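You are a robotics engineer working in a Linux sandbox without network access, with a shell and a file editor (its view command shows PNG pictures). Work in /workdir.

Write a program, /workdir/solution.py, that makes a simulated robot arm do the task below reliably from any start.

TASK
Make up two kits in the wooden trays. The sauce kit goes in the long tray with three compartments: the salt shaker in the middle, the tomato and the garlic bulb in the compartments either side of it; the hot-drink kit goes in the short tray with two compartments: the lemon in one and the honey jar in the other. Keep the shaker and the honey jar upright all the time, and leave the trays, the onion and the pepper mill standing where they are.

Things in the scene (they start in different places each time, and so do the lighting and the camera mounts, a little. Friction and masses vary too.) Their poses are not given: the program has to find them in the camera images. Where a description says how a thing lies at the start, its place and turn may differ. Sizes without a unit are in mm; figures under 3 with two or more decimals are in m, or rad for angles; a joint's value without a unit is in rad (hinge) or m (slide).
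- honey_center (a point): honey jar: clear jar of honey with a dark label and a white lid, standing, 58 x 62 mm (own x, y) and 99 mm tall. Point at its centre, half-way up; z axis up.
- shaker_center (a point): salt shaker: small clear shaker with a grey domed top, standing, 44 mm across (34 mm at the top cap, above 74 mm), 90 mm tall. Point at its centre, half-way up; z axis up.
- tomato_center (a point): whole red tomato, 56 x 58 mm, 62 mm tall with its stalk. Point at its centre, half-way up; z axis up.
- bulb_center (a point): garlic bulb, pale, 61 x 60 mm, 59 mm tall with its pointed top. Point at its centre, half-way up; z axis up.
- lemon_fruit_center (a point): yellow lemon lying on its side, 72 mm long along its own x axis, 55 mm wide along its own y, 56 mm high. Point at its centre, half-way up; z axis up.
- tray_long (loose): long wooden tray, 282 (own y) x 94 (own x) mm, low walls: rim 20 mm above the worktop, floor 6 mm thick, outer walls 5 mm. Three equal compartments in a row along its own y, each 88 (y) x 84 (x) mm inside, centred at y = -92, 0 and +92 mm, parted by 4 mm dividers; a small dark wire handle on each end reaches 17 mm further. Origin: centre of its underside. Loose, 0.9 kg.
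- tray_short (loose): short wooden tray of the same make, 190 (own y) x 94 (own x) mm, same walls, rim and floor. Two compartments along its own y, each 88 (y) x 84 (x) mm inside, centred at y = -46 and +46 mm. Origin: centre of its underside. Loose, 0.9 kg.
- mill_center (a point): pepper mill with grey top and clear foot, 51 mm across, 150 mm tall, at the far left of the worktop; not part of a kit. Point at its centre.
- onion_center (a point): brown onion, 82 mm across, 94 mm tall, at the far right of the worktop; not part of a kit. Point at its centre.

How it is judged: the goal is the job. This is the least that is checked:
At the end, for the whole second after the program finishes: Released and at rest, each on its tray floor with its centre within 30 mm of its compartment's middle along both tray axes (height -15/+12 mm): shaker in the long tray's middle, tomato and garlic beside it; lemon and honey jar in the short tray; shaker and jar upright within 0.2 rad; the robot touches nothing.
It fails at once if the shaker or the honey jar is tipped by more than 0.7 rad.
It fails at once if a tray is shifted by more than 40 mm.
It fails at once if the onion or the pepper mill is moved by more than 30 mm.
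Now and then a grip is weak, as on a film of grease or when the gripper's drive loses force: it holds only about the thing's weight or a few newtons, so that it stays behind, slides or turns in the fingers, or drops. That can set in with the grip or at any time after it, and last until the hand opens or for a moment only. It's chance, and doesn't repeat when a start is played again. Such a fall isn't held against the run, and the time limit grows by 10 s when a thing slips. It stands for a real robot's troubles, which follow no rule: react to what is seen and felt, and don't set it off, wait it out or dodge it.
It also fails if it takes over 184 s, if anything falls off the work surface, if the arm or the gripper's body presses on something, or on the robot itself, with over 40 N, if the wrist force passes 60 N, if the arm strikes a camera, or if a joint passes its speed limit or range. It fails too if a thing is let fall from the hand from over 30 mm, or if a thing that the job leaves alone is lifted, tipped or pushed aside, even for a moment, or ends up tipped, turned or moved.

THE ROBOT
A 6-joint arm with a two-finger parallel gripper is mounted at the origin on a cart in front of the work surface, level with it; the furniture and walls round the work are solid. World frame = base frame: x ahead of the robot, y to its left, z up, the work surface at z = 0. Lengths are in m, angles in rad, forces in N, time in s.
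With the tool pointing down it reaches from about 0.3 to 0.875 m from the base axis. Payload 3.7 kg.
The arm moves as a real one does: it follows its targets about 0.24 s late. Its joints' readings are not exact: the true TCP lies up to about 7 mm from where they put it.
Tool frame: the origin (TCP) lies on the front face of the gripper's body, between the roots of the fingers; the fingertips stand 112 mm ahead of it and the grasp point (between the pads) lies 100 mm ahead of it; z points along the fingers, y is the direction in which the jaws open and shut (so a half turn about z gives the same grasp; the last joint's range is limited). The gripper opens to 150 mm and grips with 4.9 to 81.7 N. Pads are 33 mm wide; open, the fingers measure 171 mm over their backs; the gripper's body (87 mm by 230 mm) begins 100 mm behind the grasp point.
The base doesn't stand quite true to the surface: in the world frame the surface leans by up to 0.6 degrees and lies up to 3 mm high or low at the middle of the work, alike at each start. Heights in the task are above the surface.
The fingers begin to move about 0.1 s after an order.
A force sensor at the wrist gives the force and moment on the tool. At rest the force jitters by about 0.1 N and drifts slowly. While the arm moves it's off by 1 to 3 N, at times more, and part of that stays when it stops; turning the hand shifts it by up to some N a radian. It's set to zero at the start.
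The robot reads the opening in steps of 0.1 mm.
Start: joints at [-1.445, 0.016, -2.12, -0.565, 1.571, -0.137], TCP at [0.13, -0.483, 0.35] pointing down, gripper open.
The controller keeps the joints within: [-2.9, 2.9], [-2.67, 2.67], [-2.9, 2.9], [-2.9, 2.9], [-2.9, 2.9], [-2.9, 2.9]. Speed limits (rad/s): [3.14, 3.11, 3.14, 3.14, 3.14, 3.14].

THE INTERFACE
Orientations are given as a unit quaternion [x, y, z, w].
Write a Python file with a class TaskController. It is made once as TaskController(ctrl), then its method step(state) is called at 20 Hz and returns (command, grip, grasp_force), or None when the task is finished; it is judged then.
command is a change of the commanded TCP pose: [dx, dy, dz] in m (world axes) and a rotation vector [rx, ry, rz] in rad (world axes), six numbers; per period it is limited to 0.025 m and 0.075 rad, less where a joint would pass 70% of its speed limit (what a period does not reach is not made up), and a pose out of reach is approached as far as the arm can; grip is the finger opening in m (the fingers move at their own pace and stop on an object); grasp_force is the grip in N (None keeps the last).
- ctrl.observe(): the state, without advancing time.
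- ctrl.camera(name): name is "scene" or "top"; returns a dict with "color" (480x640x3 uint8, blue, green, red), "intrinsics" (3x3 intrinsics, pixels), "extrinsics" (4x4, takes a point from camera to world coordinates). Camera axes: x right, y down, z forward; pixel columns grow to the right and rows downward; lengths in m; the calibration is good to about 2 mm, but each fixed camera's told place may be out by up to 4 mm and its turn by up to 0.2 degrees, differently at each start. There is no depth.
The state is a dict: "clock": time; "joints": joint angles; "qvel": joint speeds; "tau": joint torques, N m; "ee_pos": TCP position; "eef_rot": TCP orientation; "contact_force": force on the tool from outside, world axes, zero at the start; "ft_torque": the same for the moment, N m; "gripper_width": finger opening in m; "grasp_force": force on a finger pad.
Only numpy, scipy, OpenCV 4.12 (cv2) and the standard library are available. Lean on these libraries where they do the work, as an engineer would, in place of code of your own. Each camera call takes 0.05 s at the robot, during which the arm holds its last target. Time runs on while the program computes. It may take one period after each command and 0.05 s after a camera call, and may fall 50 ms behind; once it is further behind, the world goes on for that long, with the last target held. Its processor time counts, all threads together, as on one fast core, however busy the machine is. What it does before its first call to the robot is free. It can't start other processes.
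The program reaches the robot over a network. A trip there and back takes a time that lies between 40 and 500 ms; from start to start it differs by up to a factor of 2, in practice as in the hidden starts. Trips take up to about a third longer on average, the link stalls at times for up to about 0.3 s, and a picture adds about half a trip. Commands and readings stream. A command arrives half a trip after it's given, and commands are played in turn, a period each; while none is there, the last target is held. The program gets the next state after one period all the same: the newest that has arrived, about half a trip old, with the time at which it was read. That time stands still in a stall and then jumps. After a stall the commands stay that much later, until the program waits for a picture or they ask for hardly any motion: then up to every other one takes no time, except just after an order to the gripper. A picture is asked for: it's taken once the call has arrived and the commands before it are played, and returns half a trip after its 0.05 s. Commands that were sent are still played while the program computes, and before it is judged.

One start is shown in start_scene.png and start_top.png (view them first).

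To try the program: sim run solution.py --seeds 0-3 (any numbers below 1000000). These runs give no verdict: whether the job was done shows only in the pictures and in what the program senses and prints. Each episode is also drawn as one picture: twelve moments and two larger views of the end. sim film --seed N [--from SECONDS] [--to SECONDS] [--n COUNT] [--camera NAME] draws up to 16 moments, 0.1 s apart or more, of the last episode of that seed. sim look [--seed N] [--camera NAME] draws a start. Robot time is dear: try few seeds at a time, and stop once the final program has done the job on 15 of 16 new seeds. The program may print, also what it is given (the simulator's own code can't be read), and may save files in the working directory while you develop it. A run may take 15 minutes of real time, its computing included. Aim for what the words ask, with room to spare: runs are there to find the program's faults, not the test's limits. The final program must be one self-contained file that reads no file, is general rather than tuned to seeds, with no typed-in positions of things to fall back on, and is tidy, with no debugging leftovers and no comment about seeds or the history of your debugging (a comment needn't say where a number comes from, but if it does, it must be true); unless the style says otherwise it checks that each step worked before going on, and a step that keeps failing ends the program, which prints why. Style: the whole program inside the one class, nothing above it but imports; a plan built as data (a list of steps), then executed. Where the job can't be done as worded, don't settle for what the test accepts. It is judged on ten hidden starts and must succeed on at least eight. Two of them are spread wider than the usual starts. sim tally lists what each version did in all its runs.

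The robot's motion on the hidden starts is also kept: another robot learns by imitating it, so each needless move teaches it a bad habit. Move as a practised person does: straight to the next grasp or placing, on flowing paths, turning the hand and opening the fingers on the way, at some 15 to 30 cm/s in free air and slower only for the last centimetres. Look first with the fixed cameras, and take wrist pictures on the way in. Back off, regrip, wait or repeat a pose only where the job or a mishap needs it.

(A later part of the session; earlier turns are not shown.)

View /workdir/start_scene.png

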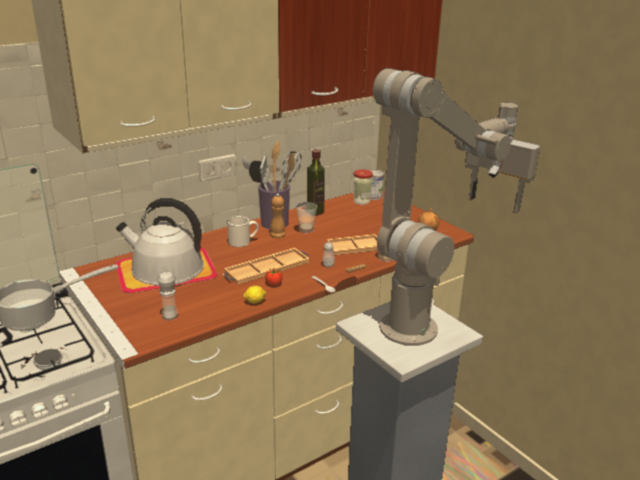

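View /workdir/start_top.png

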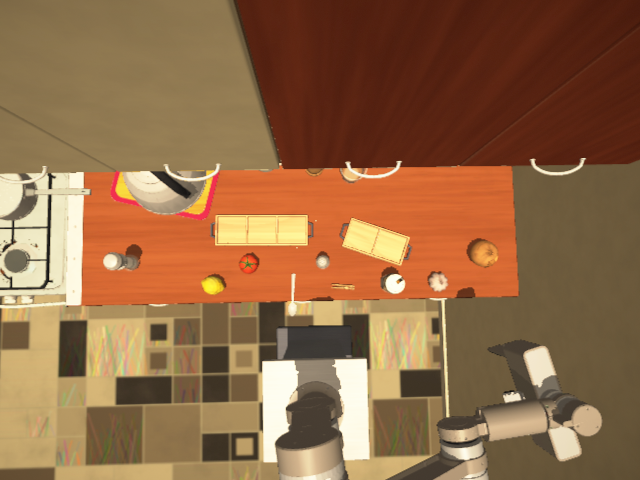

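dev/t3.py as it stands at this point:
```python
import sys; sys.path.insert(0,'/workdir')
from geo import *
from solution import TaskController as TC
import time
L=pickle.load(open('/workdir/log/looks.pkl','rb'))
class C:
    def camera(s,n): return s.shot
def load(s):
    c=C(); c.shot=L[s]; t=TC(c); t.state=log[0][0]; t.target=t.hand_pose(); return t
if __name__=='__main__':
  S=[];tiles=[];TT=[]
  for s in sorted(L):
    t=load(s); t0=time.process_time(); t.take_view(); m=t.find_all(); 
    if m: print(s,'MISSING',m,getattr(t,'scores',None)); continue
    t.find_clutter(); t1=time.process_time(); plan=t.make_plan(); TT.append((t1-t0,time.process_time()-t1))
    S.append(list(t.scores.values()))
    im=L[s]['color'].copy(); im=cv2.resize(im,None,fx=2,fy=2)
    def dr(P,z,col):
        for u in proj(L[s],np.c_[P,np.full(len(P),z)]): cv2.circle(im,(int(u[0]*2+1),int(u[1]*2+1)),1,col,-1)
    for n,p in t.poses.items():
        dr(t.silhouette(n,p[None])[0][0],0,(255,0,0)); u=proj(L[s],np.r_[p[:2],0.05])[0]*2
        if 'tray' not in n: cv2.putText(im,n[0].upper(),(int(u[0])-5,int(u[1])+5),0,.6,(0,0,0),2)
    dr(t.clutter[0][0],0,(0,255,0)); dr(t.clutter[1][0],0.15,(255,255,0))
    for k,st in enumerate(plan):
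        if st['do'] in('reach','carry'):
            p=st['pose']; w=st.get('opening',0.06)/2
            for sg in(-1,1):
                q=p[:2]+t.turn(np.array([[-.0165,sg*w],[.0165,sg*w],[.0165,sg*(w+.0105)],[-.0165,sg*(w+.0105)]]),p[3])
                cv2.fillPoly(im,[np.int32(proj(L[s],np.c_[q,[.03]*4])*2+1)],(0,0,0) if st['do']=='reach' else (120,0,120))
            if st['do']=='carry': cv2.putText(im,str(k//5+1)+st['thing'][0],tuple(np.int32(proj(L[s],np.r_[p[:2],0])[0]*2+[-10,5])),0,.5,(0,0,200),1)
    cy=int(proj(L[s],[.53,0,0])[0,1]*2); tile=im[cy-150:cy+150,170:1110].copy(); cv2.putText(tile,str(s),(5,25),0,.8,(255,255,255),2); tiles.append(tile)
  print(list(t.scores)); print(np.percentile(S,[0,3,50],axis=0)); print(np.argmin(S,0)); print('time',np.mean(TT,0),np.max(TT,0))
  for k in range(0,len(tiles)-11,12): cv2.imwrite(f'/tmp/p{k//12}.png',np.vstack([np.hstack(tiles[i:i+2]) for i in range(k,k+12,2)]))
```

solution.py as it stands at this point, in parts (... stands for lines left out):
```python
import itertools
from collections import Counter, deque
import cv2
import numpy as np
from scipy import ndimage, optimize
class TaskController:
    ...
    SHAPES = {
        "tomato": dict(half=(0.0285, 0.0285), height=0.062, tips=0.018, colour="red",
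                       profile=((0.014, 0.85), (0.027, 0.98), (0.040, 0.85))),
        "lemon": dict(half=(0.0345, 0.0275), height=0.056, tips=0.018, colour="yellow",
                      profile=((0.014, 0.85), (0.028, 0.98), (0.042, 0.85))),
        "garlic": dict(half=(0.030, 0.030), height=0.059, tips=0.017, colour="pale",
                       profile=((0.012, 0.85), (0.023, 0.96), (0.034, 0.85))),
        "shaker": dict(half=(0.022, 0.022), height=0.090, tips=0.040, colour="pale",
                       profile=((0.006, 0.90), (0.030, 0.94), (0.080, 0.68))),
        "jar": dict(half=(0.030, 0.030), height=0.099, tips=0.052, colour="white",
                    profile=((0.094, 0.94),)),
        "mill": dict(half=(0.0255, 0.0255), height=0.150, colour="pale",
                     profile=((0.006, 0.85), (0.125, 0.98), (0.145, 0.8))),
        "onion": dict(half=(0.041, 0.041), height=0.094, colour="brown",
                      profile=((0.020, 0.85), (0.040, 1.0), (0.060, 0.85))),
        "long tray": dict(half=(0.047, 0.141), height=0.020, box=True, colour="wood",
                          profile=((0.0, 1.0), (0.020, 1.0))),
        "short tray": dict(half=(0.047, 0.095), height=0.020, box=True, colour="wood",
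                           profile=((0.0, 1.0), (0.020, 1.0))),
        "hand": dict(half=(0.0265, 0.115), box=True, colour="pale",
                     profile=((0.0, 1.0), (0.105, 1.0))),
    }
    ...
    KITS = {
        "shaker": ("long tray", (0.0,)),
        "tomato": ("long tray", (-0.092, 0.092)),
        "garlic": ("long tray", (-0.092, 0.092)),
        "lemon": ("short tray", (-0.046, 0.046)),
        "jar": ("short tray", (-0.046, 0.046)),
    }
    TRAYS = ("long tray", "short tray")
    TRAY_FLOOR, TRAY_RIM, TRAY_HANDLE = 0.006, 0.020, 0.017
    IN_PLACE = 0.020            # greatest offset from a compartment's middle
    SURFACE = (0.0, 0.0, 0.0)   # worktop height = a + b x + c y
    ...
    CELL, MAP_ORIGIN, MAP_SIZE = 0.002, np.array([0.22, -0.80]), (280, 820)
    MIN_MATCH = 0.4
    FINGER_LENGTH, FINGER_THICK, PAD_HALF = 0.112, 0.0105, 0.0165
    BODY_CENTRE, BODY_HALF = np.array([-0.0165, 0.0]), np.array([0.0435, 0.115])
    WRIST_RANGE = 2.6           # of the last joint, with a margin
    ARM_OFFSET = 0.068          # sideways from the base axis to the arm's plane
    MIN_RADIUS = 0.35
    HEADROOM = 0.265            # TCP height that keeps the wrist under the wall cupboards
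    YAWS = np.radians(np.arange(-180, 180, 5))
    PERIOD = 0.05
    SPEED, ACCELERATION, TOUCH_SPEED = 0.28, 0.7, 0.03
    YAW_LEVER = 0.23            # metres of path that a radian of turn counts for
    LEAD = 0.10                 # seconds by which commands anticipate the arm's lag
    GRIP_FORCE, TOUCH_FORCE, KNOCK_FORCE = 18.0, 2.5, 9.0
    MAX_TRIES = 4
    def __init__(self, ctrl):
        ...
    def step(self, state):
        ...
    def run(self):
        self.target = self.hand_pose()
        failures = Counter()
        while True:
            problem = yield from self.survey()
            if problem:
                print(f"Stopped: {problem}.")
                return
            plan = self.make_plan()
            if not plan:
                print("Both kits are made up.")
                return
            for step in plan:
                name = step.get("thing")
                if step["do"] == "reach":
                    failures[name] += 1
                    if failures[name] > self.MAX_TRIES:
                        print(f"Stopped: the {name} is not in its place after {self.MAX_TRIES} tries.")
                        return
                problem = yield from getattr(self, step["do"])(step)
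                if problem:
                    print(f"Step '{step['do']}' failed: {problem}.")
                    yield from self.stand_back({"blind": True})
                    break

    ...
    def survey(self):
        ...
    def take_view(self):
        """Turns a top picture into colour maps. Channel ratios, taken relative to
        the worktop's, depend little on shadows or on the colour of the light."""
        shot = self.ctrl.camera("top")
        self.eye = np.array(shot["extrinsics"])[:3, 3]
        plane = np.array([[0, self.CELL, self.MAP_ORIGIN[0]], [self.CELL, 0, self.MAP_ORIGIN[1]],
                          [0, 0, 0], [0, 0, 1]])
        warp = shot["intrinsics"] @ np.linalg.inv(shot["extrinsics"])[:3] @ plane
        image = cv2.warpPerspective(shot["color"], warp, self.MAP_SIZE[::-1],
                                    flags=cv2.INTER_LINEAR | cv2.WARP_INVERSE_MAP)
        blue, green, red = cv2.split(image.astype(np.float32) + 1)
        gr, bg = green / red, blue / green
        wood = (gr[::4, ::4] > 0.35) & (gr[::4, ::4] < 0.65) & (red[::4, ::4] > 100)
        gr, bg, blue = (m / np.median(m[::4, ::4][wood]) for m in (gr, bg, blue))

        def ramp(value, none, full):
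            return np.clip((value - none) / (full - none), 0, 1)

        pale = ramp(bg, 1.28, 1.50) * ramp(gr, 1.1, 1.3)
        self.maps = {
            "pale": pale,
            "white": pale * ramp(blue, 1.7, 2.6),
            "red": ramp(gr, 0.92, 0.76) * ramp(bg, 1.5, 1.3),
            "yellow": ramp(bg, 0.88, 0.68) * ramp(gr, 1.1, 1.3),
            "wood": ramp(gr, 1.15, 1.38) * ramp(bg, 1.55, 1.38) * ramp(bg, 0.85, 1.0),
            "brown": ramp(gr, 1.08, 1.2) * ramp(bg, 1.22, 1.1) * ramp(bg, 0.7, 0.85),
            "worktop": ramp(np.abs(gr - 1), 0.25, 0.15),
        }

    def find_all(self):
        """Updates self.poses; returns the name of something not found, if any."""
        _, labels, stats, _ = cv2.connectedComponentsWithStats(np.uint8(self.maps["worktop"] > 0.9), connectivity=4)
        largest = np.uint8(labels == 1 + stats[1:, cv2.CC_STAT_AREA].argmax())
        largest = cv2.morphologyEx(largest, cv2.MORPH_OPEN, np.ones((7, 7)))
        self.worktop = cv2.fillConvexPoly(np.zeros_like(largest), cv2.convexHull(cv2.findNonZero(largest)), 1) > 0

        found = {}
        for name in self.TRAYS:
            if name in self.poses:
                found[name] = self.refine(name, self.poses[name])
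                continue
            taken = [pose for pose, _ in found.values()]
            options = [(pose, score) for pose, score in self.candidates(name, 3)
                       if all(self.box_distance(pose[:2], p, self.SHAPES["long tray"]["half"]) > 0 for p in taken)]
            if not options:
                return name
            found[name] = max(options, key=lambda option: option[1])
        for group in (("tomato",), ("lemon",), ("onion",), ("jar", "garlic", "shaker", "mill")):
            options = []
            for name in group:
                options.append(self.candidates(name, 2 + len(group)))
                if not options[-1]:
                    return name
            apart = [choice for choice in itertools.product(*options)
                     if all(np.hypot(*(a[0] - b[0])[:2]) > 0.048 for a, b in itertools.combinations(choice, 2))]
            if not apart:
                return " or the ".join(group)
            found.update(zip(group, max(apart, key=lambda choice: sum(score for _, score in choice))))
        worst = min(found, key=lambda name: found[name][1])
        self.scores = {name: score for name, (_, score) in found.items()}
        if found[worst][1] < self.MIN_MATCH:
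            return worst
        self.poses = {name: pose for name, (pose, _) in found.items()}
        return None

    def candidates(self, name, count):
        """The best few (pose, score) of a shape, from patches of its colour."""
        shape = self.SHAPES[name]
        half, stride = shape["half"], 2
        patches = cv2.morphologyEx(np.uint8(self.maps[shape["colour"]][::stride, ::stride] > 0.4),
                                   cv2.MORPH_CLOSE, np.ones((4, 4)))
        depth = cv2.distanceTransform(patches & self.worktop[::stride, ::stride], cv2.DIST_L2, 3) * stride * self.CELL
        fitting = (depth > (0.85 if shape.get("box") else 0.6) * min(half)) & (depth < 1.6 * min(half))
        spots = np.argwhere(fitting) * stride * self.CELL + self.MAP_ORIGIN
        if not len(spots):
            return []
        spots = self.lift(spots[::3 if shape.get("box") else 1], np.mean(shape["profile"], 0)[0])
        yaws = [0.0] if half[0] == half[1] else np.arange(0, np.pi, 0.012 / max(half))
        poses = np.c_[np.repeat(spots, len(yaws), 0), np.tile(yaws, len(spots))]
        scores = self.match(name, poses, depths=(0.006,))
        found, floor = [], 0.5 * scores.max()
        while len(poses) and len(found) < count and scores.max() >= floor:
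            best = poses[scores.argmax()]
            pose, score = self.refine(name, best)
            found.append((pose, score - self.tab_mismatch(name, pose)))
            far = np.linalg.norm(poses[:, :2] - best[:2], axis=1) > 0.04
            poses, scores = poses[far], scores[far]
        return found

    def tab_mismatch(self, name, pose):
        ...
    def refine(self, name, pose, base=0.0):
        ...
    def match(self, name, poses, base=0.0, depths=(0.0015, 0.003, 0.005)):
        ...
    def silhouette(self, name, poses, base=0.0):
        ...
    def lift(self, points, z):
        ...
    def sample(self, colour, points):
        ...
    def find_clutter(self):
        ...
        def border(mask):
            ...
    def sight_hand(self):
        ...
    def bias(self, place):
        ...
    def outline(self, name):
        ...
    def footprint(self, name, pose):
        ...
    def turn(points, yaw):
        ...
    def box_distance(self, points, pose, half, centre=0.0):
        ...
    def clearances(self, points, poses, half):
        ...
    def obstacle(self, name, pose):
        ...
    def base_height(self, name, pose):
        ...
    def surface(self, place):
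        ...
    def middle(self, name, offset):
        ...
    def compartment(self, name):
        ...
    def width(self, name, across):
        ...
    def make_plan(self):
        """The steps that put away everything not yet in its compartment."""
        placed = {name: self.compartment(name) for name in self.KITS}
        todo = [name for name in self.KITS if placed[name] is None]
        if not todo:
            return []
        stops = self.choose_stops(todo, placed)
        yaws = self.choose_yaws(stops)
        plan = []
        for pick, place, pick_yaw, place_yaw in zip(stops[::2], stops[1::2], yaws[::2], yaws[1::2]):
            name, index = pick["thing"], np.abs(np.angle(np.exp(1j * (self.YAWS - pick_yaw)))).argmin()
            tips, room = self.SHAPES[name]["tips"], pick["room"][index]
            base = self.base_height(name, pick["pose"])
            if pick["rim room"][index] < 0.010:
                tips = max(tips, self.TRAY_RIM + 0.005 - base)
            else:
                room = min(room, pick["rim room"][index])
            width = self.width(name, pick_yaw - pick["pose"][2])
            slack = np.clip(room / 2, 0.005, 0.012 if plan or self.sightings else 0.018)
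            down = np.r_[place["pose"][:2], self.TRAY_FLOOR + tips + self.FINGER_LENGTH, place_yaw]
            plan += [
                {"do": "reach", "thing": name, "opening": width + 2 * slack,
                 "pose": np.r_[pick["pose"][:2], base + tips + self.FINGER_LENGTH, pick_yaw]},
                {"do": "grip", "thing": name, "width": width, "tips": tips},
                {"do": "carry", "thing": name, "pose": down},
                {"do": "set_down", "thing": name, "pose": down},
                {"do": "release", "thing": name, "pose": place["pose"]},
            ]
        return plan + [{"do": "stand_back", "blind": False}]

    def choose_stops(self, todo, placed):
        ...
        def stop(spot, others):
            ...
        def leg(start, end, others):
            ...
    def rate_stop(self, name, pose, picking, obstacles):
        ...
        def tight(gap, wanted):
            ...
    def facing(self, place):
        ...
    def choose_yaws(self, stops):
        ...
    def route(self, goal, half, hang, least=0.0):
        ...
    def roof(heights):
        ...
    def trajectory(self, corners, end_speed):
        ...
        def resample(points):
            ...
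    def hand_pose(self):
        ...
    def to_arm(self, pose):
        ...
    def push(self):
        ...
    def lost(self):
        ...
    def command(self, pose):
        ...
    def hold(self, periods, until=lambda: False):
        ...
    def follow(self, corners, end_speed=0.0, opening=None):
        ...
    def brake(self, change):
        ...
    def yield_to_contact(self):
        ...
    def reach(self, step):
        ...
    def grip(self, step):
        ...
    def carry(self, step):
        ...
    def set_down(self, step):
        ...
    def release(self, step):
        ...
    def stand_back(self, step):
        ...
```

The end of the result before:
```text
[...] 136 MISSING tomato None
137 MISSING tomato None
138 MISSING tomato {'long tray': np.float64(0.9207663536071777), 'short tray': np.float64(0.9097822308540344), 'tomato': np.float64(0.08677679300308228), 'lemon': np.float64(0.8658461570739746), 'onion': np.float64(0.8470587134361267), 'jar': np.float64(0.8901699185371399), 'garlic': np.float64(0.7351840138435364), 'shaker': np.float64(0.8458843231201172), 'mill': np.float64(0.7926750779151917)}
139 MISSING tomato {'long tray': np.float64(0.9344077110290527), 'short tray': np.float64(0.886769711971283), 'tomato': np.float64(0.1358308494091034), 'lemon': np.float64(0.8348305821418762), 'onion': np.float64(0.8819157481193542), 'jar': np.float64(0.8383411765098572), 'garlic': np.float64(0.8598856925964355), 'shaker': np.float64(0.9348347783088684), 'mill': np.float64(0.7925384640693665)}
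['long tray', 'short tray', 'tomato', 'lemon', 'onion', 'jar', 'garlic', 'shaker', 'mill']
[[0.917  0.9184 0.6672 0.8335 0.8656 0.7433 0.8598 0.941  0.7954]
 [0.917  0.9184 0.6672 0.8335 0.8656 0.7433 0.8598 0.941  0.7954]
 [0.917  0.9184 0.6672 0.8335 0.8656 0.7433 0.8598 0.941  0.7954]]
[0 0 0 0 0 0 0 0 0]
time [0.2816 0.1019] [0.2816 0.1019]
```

```bash
cd /workdir; python3 - <<'E'
s=open('solution.py').read()
s=s.replace("cv2.MORPH_CLOSE, np.ones((4, 4)))","cv2.MORPH_CLOSE, np.ones((3, 3) if shape.get(\"box\") else (9, 9)))")
s=s.replace("""        fitting = (depth > (0.85 if shape.get("box") else 0.6) * min(half)) & (depth < 1.6 * min(half))
""","""        fitting = depth > (0.85 if shape.get("box") else 0.55) * min(half)
""")
open('solution.py','w').write(s)
E
cd dev; sed -i "s/print(s,'MISSING',m,getattr(t,'scores',None))/print(s,'MISSING',m,getattr(t,'scores',{}).get(m))/" t3.py; python3 t3.py | tail -30
```

View /tmp/p0.png

```text
['long tray', 'short tray', 'tomato', 'lemon', 'onion', 'jar', 'garlic', 'shaker', 'mill']
[[0.8289 0.8484 0.6443 0.7614 0.4758 0.742  0.7052 0.7282 0.7078]
 [0.8559 0.865  0.6988 0.8114 0.7439 0.7937 0.7928 0.7647 0.7634]
 [0.9165 0.9127 0.7922 0.8612 0.8606 0.86   0.852  0.89   0.8186]]
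[102  77 130  71  15  23  20 108  33]
time [0.2949 0.1157] [0.5951 0.1906]
```

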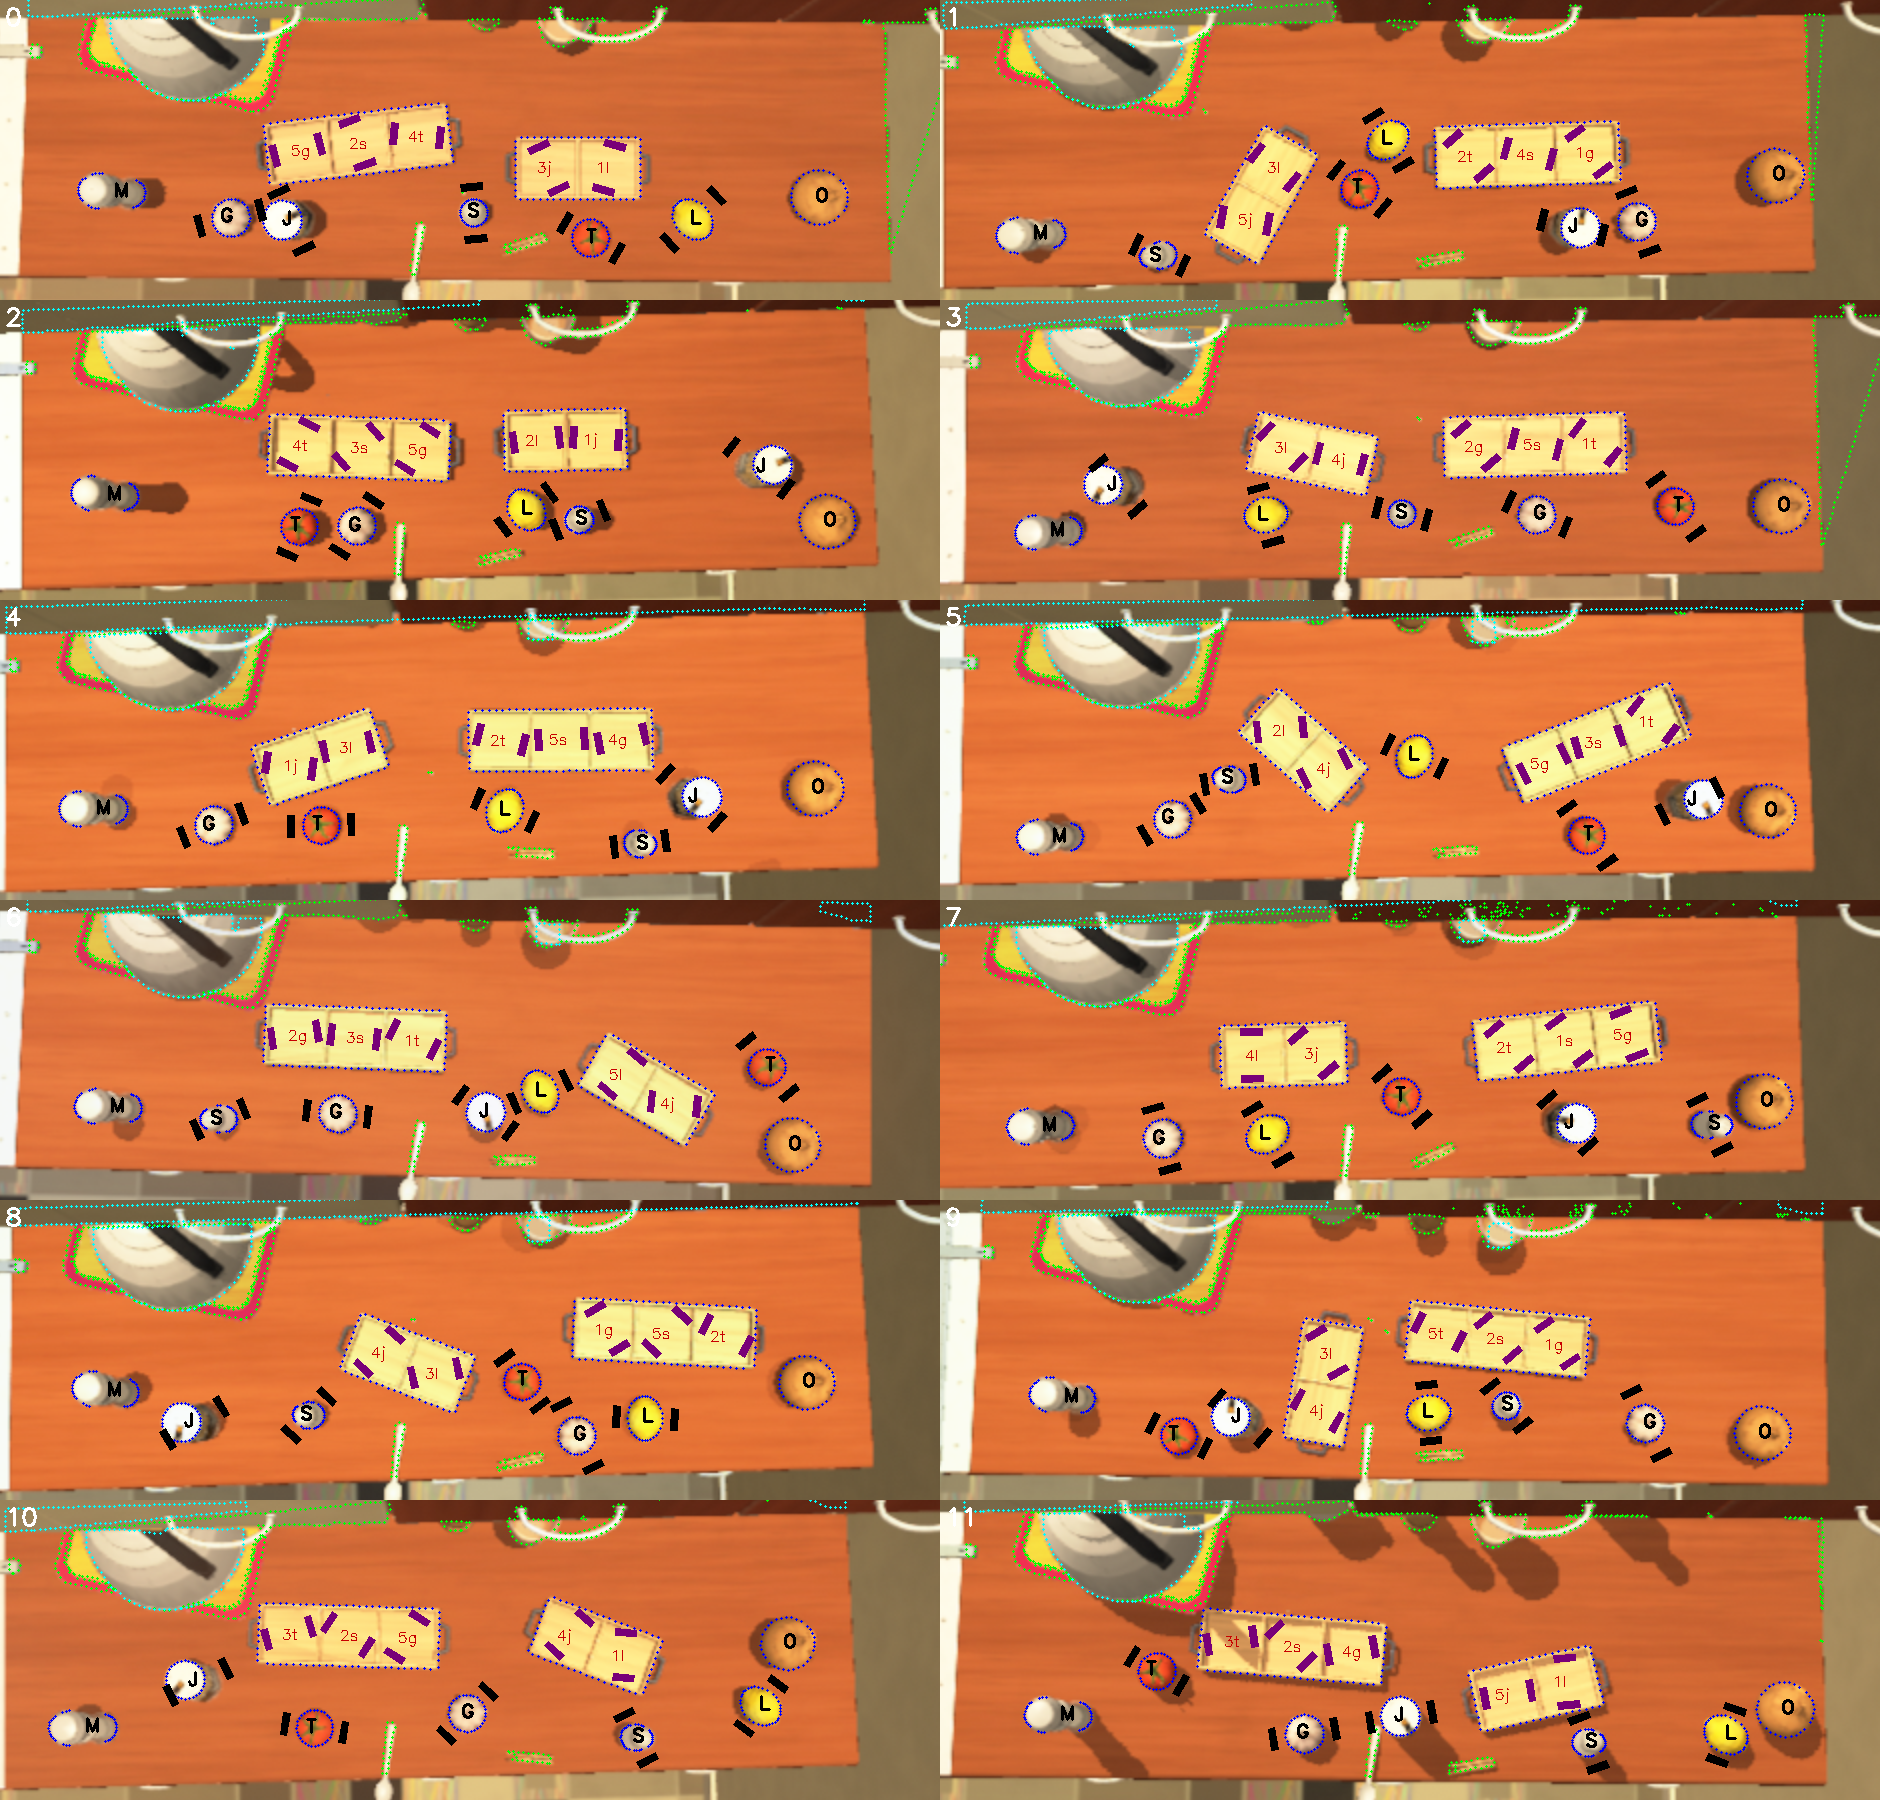

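```bash
cd /workdir/dev; cat > t4.py <<'E'
from t3 import *
A=[]
for s in sorted(L):
    t=load(s); t.take_view(); t.find_all(); im=L[s]['color'].astype(float)+1
    def at(P):
        u=np.int32(proj(L[s],P)); c=im[u[:,1],u[:,0]]; return np.c_[c[:,1]/c[:,2],c[:,0]/c[:,1],c[:,2]]
    ys=np.linspace(-.6,0,60)
    w=np.median(at(np.c_[0*ys+.65,ys,0*ys]),0)
    c=at(np.c_[0*ys+.765,ys,0*ys])/w
    o=at(np.c_[t.poses['onion'][:2]+t.outlines['onion'][0]*.8,[.04]*32])/w
    ww=at(np.c_[0*ys+.345,np.linspace(-.6,.68,60),0*ys])/w
    A.append(np.r_[np.median(c,0),np.percentile(o[:,0],[10,90]),np.percentile(o[:,1],[10,90]),np.percentile(ww[:,0],[10,90])])
print(np.percentile(A,[0,5,50,95,100],axis=0))
E
python3 t4.py
```

```text
[[0.7766 0.9626 0.2213 1.162  1.273  0.9081 0.9661 0.9646 1.0048]
 [0.8    1.0098 0.2893 1.2054 1.2993 0.9275 0.9804 0.9749 1.0088]
 [0.8472 1.068  0.3767 1.2512 1.3629 0.9492 0.9938 0.9874 1.0203]
 [0.9183 1.1152 0.5265 1.2728 1.4301 0.9631 1.0171 1.0058 1.0689]
 [0.9518 1.1626 0.7758 1.279  1.5233 0.9827 1.0587 1.0286 1.1201]]
```

```bash
cd /workdir; python3 - <<'E'
s=open('solution.py').read()
s=s.replace('"worktop": ramp(np.abs(gr - 1), 0.25, 0.15),','"worktop": ramp(gr, 0.75, 0.96) * ramp(gr, 1.25, 1.15),')
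s=s.replace('self.maps["worktop"] > 0.9)','self.maps["worktop"] > 0.99)')
s=s.replace('ramp(gr, 1.08, 1.2) * ramp(bg, 1.22, 1.1)','ramp(gr, 1.07, 1.2) * ramp(bg, 1.2, 1.08)')
open('solution.py','w').write(s)
E
cd dev; python3 t3.py | tail -30; python3 -c "
from t3 import *
B=[]
for s in sorted(L):
    t=load(s); t.take_view(); t.find_all(); r=np.flatnonzero(t.worktop.any(1))[[0,-1]]*.002+.22; c=np.flatnonzero(t.worktop.any(0))[[0,-1]]*.002-.8; B.append(np.r_[r,c,t.scores['onion']])
print(np.percentile(B,[0,5,50,95,100],axis=0)); print(np.argsort(np.array(B)[:,4])[:5],np.sort(np.array(B)[:,4])[:5])
"
```

View /tmp/p1.png

```text
['long tray', 'short tray', 'tomato', 'lemon', 'onion', 'jar', 'garlic', 'shaker', 'mill']
[[0.8289 0.8484 0.6443 0.7614 0.5058 0.742  0.7052 0.7282 0.7078]
 [0.8559 0.865  0.6988 0.8114 0.7479 0.7937 0.7928 0.7647 0.7634]
 [0.9165 0.9127 0.7922 0.8612 0.8521 0.86   0.852  0.89   0.8186]]
[102  77 130  71  15  23  20 108  33]
time [0.264  0.1199] [0.3885 0.1878]
[[ 0.326   0.728  -0.644   0.706   0.5058]
 [ 0.326   0.732  -0.642   0.706   0.7805]
 [ 0.33    0.742  -0.636   0.708   0.8521]
 [ 0.332   0.7521 -0.63    0.71    0.8919]
 [ 0.334   0.778  -0.624   0.71    0.9134]]
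[ 15 116  34  20  71] [0.5058 0.5485 0.7125 0.7226 0.7439]
```

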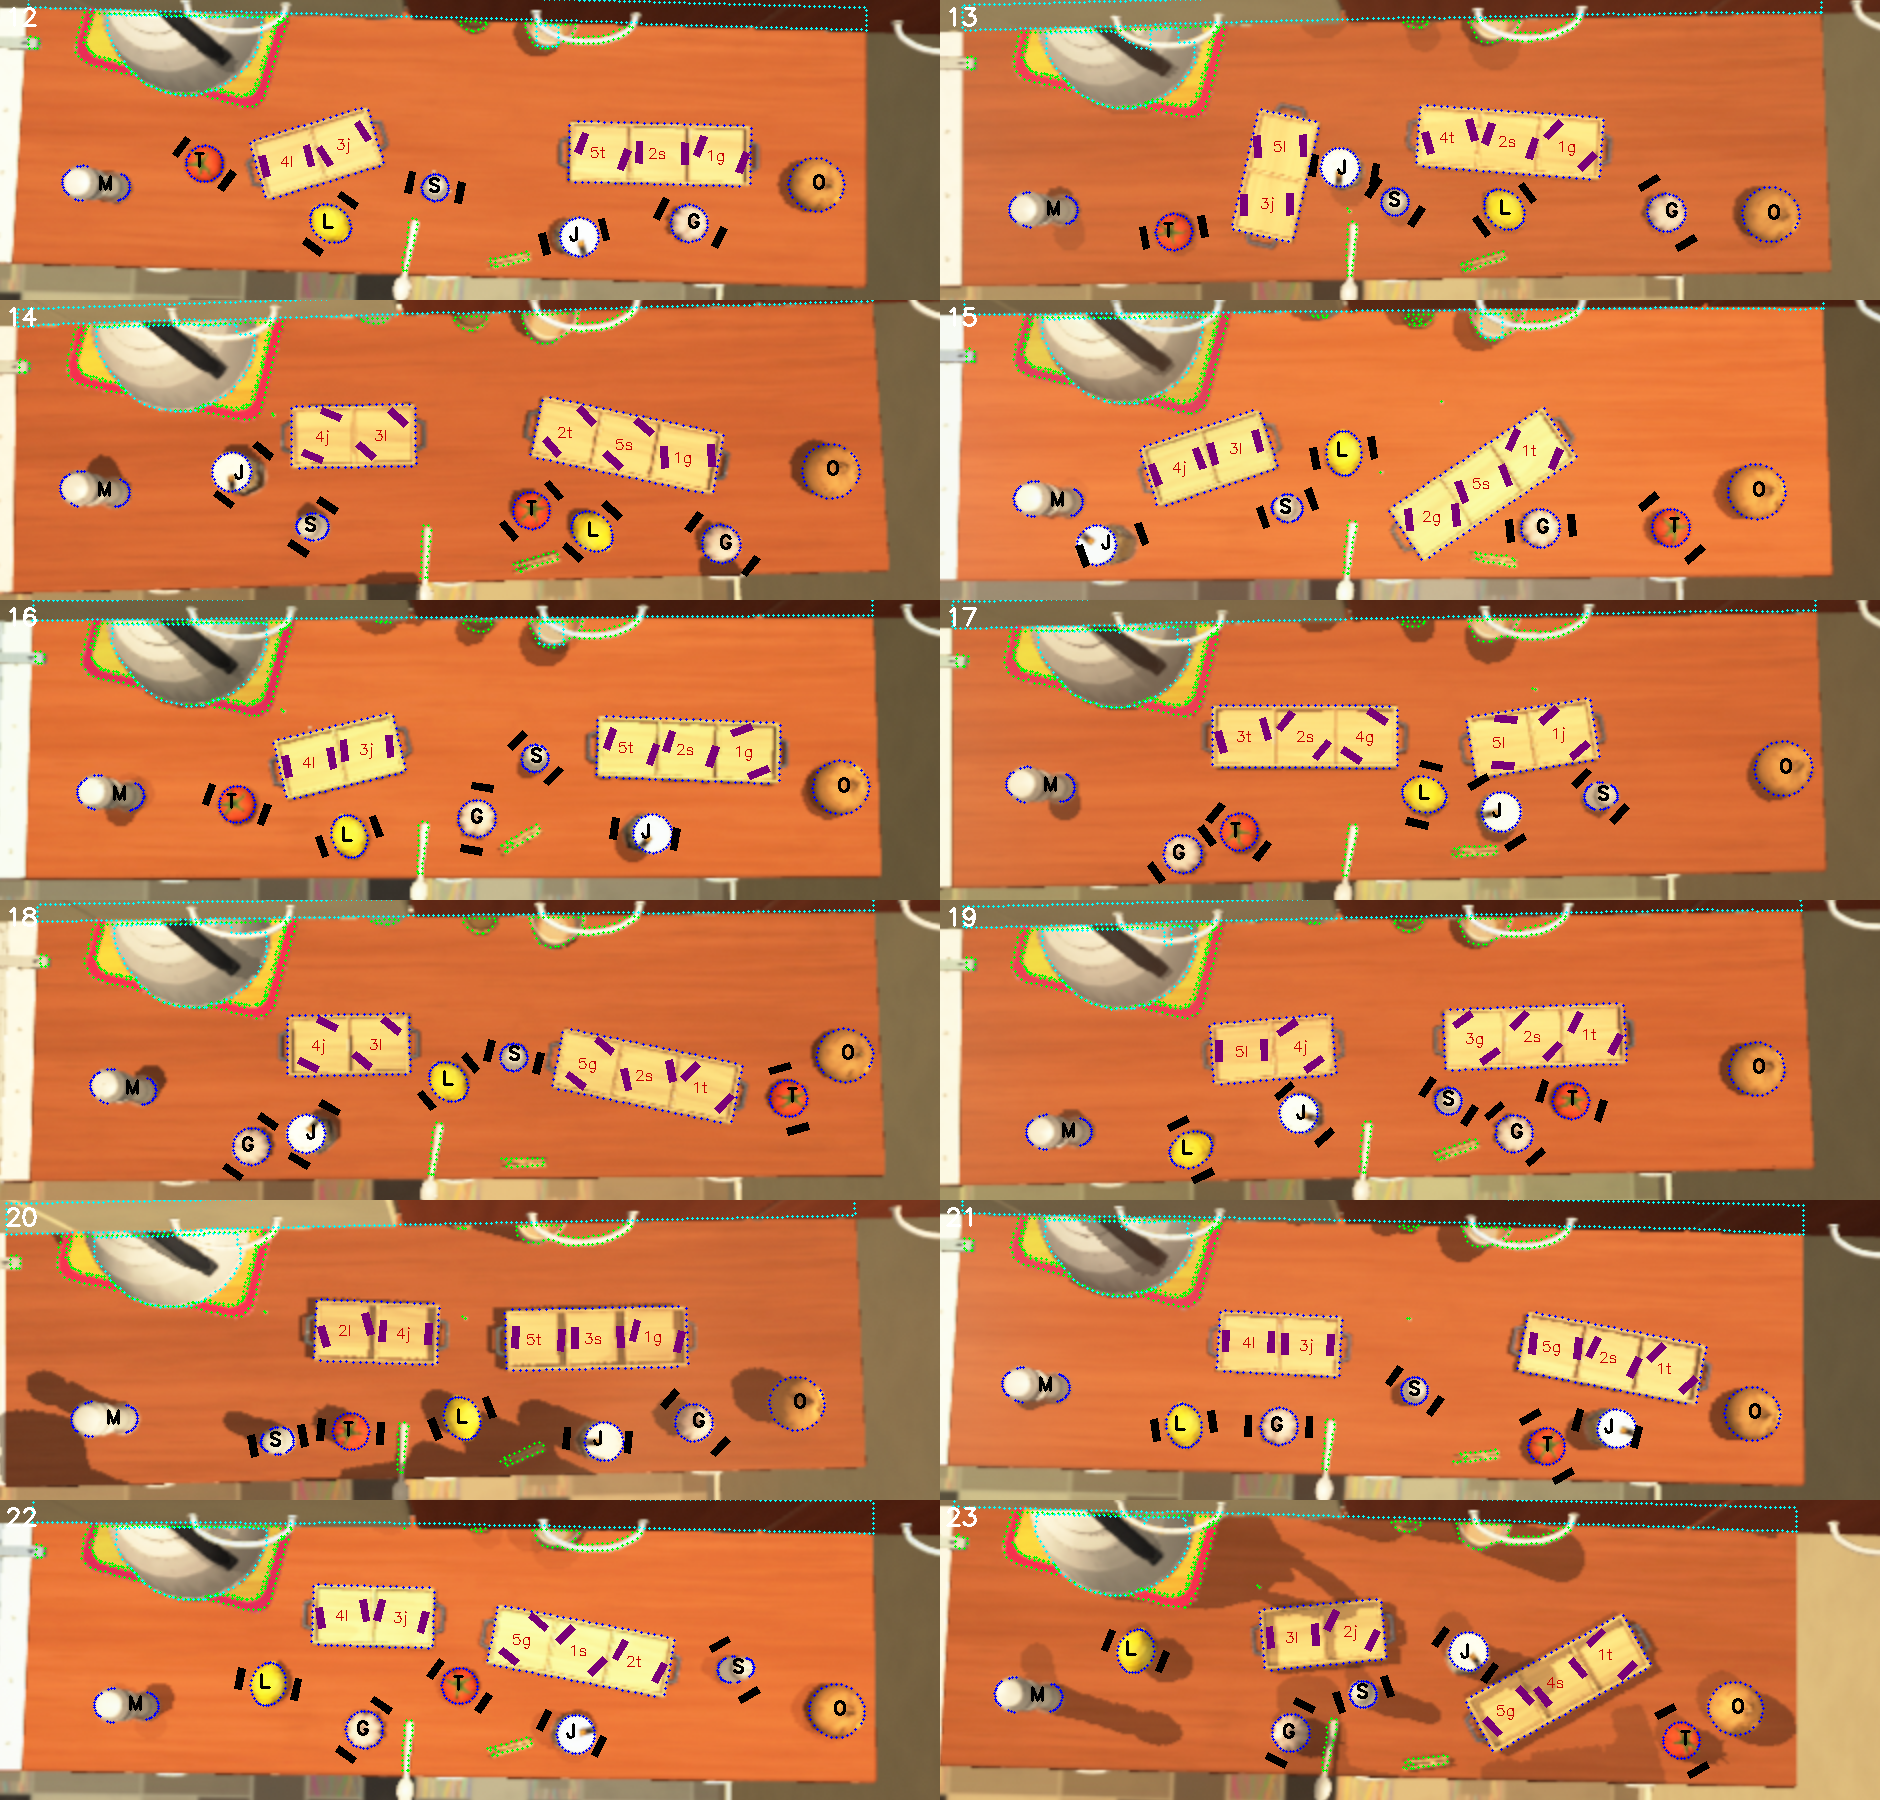

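```bash
cd /workdir; python3 - <<'E'
s=open('solution.py').read()
s=s.replace("""for m in (gr, bg, blue))

        def ramp(value, none, full):
            return np.clip((value - none) / (full - none), 0, 1)

""","""for m in (gr, bg, blue))

        def ramp(value, none, full):
            return np.clip((value - none) / (full - none), 0, 1)

        gr -= 0.1 * ramp(red, 248, 256)     # clipped red inflates the ratio
""")
open('solution.py','w').write(s)
E
cat > dev/logger.py <<'E'

import pickle, time, os
Base = TaskController
class Spy:
    def __init__(s, c, o): s.c=c; s.o=o
    def observe(s): return s.c.observe()
    def camera(s, n):
        d=s.c.camera(n); s.o.pics.append((len(s.o.log), d, s.c.observe())); return d
class Logged(Base):
    def __init__(s, ctrl):
        s.log=[]; s.pics=[]; s.ev=[]; s.cur=None
        super().__init__(Spy(ctrl, s))
        for n in ('reach','grip','carry','set_down','release','stand_back'):
            def wrap(f, n=n):
                def g(step):
                    s.cur=(n, step.get('thing')); s.ev.append((len(s.log), n, step, dict(s.poses)))
                    return (yield from f(step))
                return g
            setattr(s, n, wrap(getattr(s, n)))
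    def step(s, st):
        t=time.process_time(); o=super().step(st)
        s.log.append(dict(st=st, o=o, target=s.target.copy(), cur=s.cur, cpu=time.process_time()-t, held=s.held and dict(s.held)))
        if o is None or len(s.log)%40==0:
            key='%08x'%(int(abs(s.pics[0][1]['extrinsics'][:3,3].sum())*1e9)&0xffffffff)
            if not hasattr(s,'fn'): s.fn='/workdir/log/run_%d_%s.pkl'%(time.time(),key); print(s.fn)
            c=time.process_time()
            if o is None: pickle.dump(dict(log=s.log,pics=s.pics,ev=s.ev,sightings=s.sightings,poses=s.poses), open(s.fn,'wb'))
        return o
TaskController = Logged
E
cat > dev/touch_tail.py <<'E'
class Touch(Logged):
    def run(s):
        s.target=s.hand_pose(); yield from s.survey()
        pts=np.vstack([s.footprint(n,p) for n,p in s.poses.items()]+[s.clutter[0][0]])
        tall=np.vstack([s.footprint('mill',s.poses['mill']),s.clutter[1][0]])
        G=np.mgrid[.37:.62:.01,-.5:.5:.01].reshape(2,-1).T
        ok=np.array([np.linalg.norm(pts-g,axis=1).min()>.045 and np.linalg.norm(tall-g,axis=1).min()>.14 and all(s.box_distance(g,s.poses[t],s.SHAPES[t]['half'])>0 for t in s.TRAYS) for g in G]); G=G[ok]
        for want in ((.37,-.42),(.62,-.3),(.61,.05),(.38,.1),(.48,.42)):
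            g=G[np.linalg.norm(G-want,axis=1).argmin()]
            way=s.route(np.r_[g,.112+.018,0],(.02,.03),.112+.03)
            s.opening=0.02
            r=yield from s.follow(way,s.TOUCH_SPEED)
            for _ in range(80):
                h=s.hand_pose()[2]
                if s.push()[2]>s.TOUCH_FORCE: break
                yield s.command(np.r_[s.target[:2],min(s.target[2],max(s.target[2]-.001,h-.008)),s.target[3]])
            yield s.command(np.r_[s.target[:2],h,s.target[3]])
            yield from s.hold(6)
            s.sight_hand()
            print(g.round(3),r,'touch z',round(h-.112,4),'rest',round(s.hand_pose()[2]-.112,4),np.round(s.state['contact_force'],1),'bias',(s.sight[0][:2]-s.hand_pose()[:2]).round(4),round(s.sight[0][2],3),round(s.sight[1],2))
            s.forces.clear()
TaskController = Touch
E
cat solution.py dev/logger.py dev/touch_tail.py > dev/touch.py; (cd dev; python3 t3.py | tail -6); sim run dev/touch.py --seeds 0-1
```

```text
['long tray', 'short tray', 'tomato', 'lemon', 'onion', 'jar', 'garlic', 'shaker', 'mill']
[[0.8289 0.8484 0.6446 0.7614 0.5058 0.742  0.7052 0.7282 0.7078]
 [0.8559 0.865  0.6991 0.8114 0.7479 0.7937 0.7928 0.7647 0.7634]
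 [0.9165 0.9127 0.7922 0.8612 0.8521 0.86   0.852  0.89   0.8186]]
[102  77 130  71  15  23  20 108  33]
time [0.2571 0.1176] [0.3383 0.2013]
seed 0: stopped at 4.11 s: the force at the wrist passed 60 N (4.11 s, 0.52 s of it while the program computed)
  peaks (forces smoothed over 0.04 s; joint_speed as a share of its limit): {'wrist_N': 62.85, 'joint_speed': 0.17}
  printed:
    /workdir/log/run_1799216914_6bc07500.pkl
seed 1: stopped at 4.09 s: the force at the wrist passed 60 N (4.09 s, 0.59 s of it while the program computed)
  peaks (forces smoothed over 0.04 s; joint_speed as a share of its limit): {'wrist_N': 63.03, 'joint_speed': 0.17}
  printed:
    /workdir/log/run_1799216914_6b06e2af.pkl
seed 0 drawn, picture: /workdir/pics/film_3_0.png
seed 1 drawn, picture: /workdir/pics/film_3_1.png
2 run
```

View /workdir/pics/film_3_0.png

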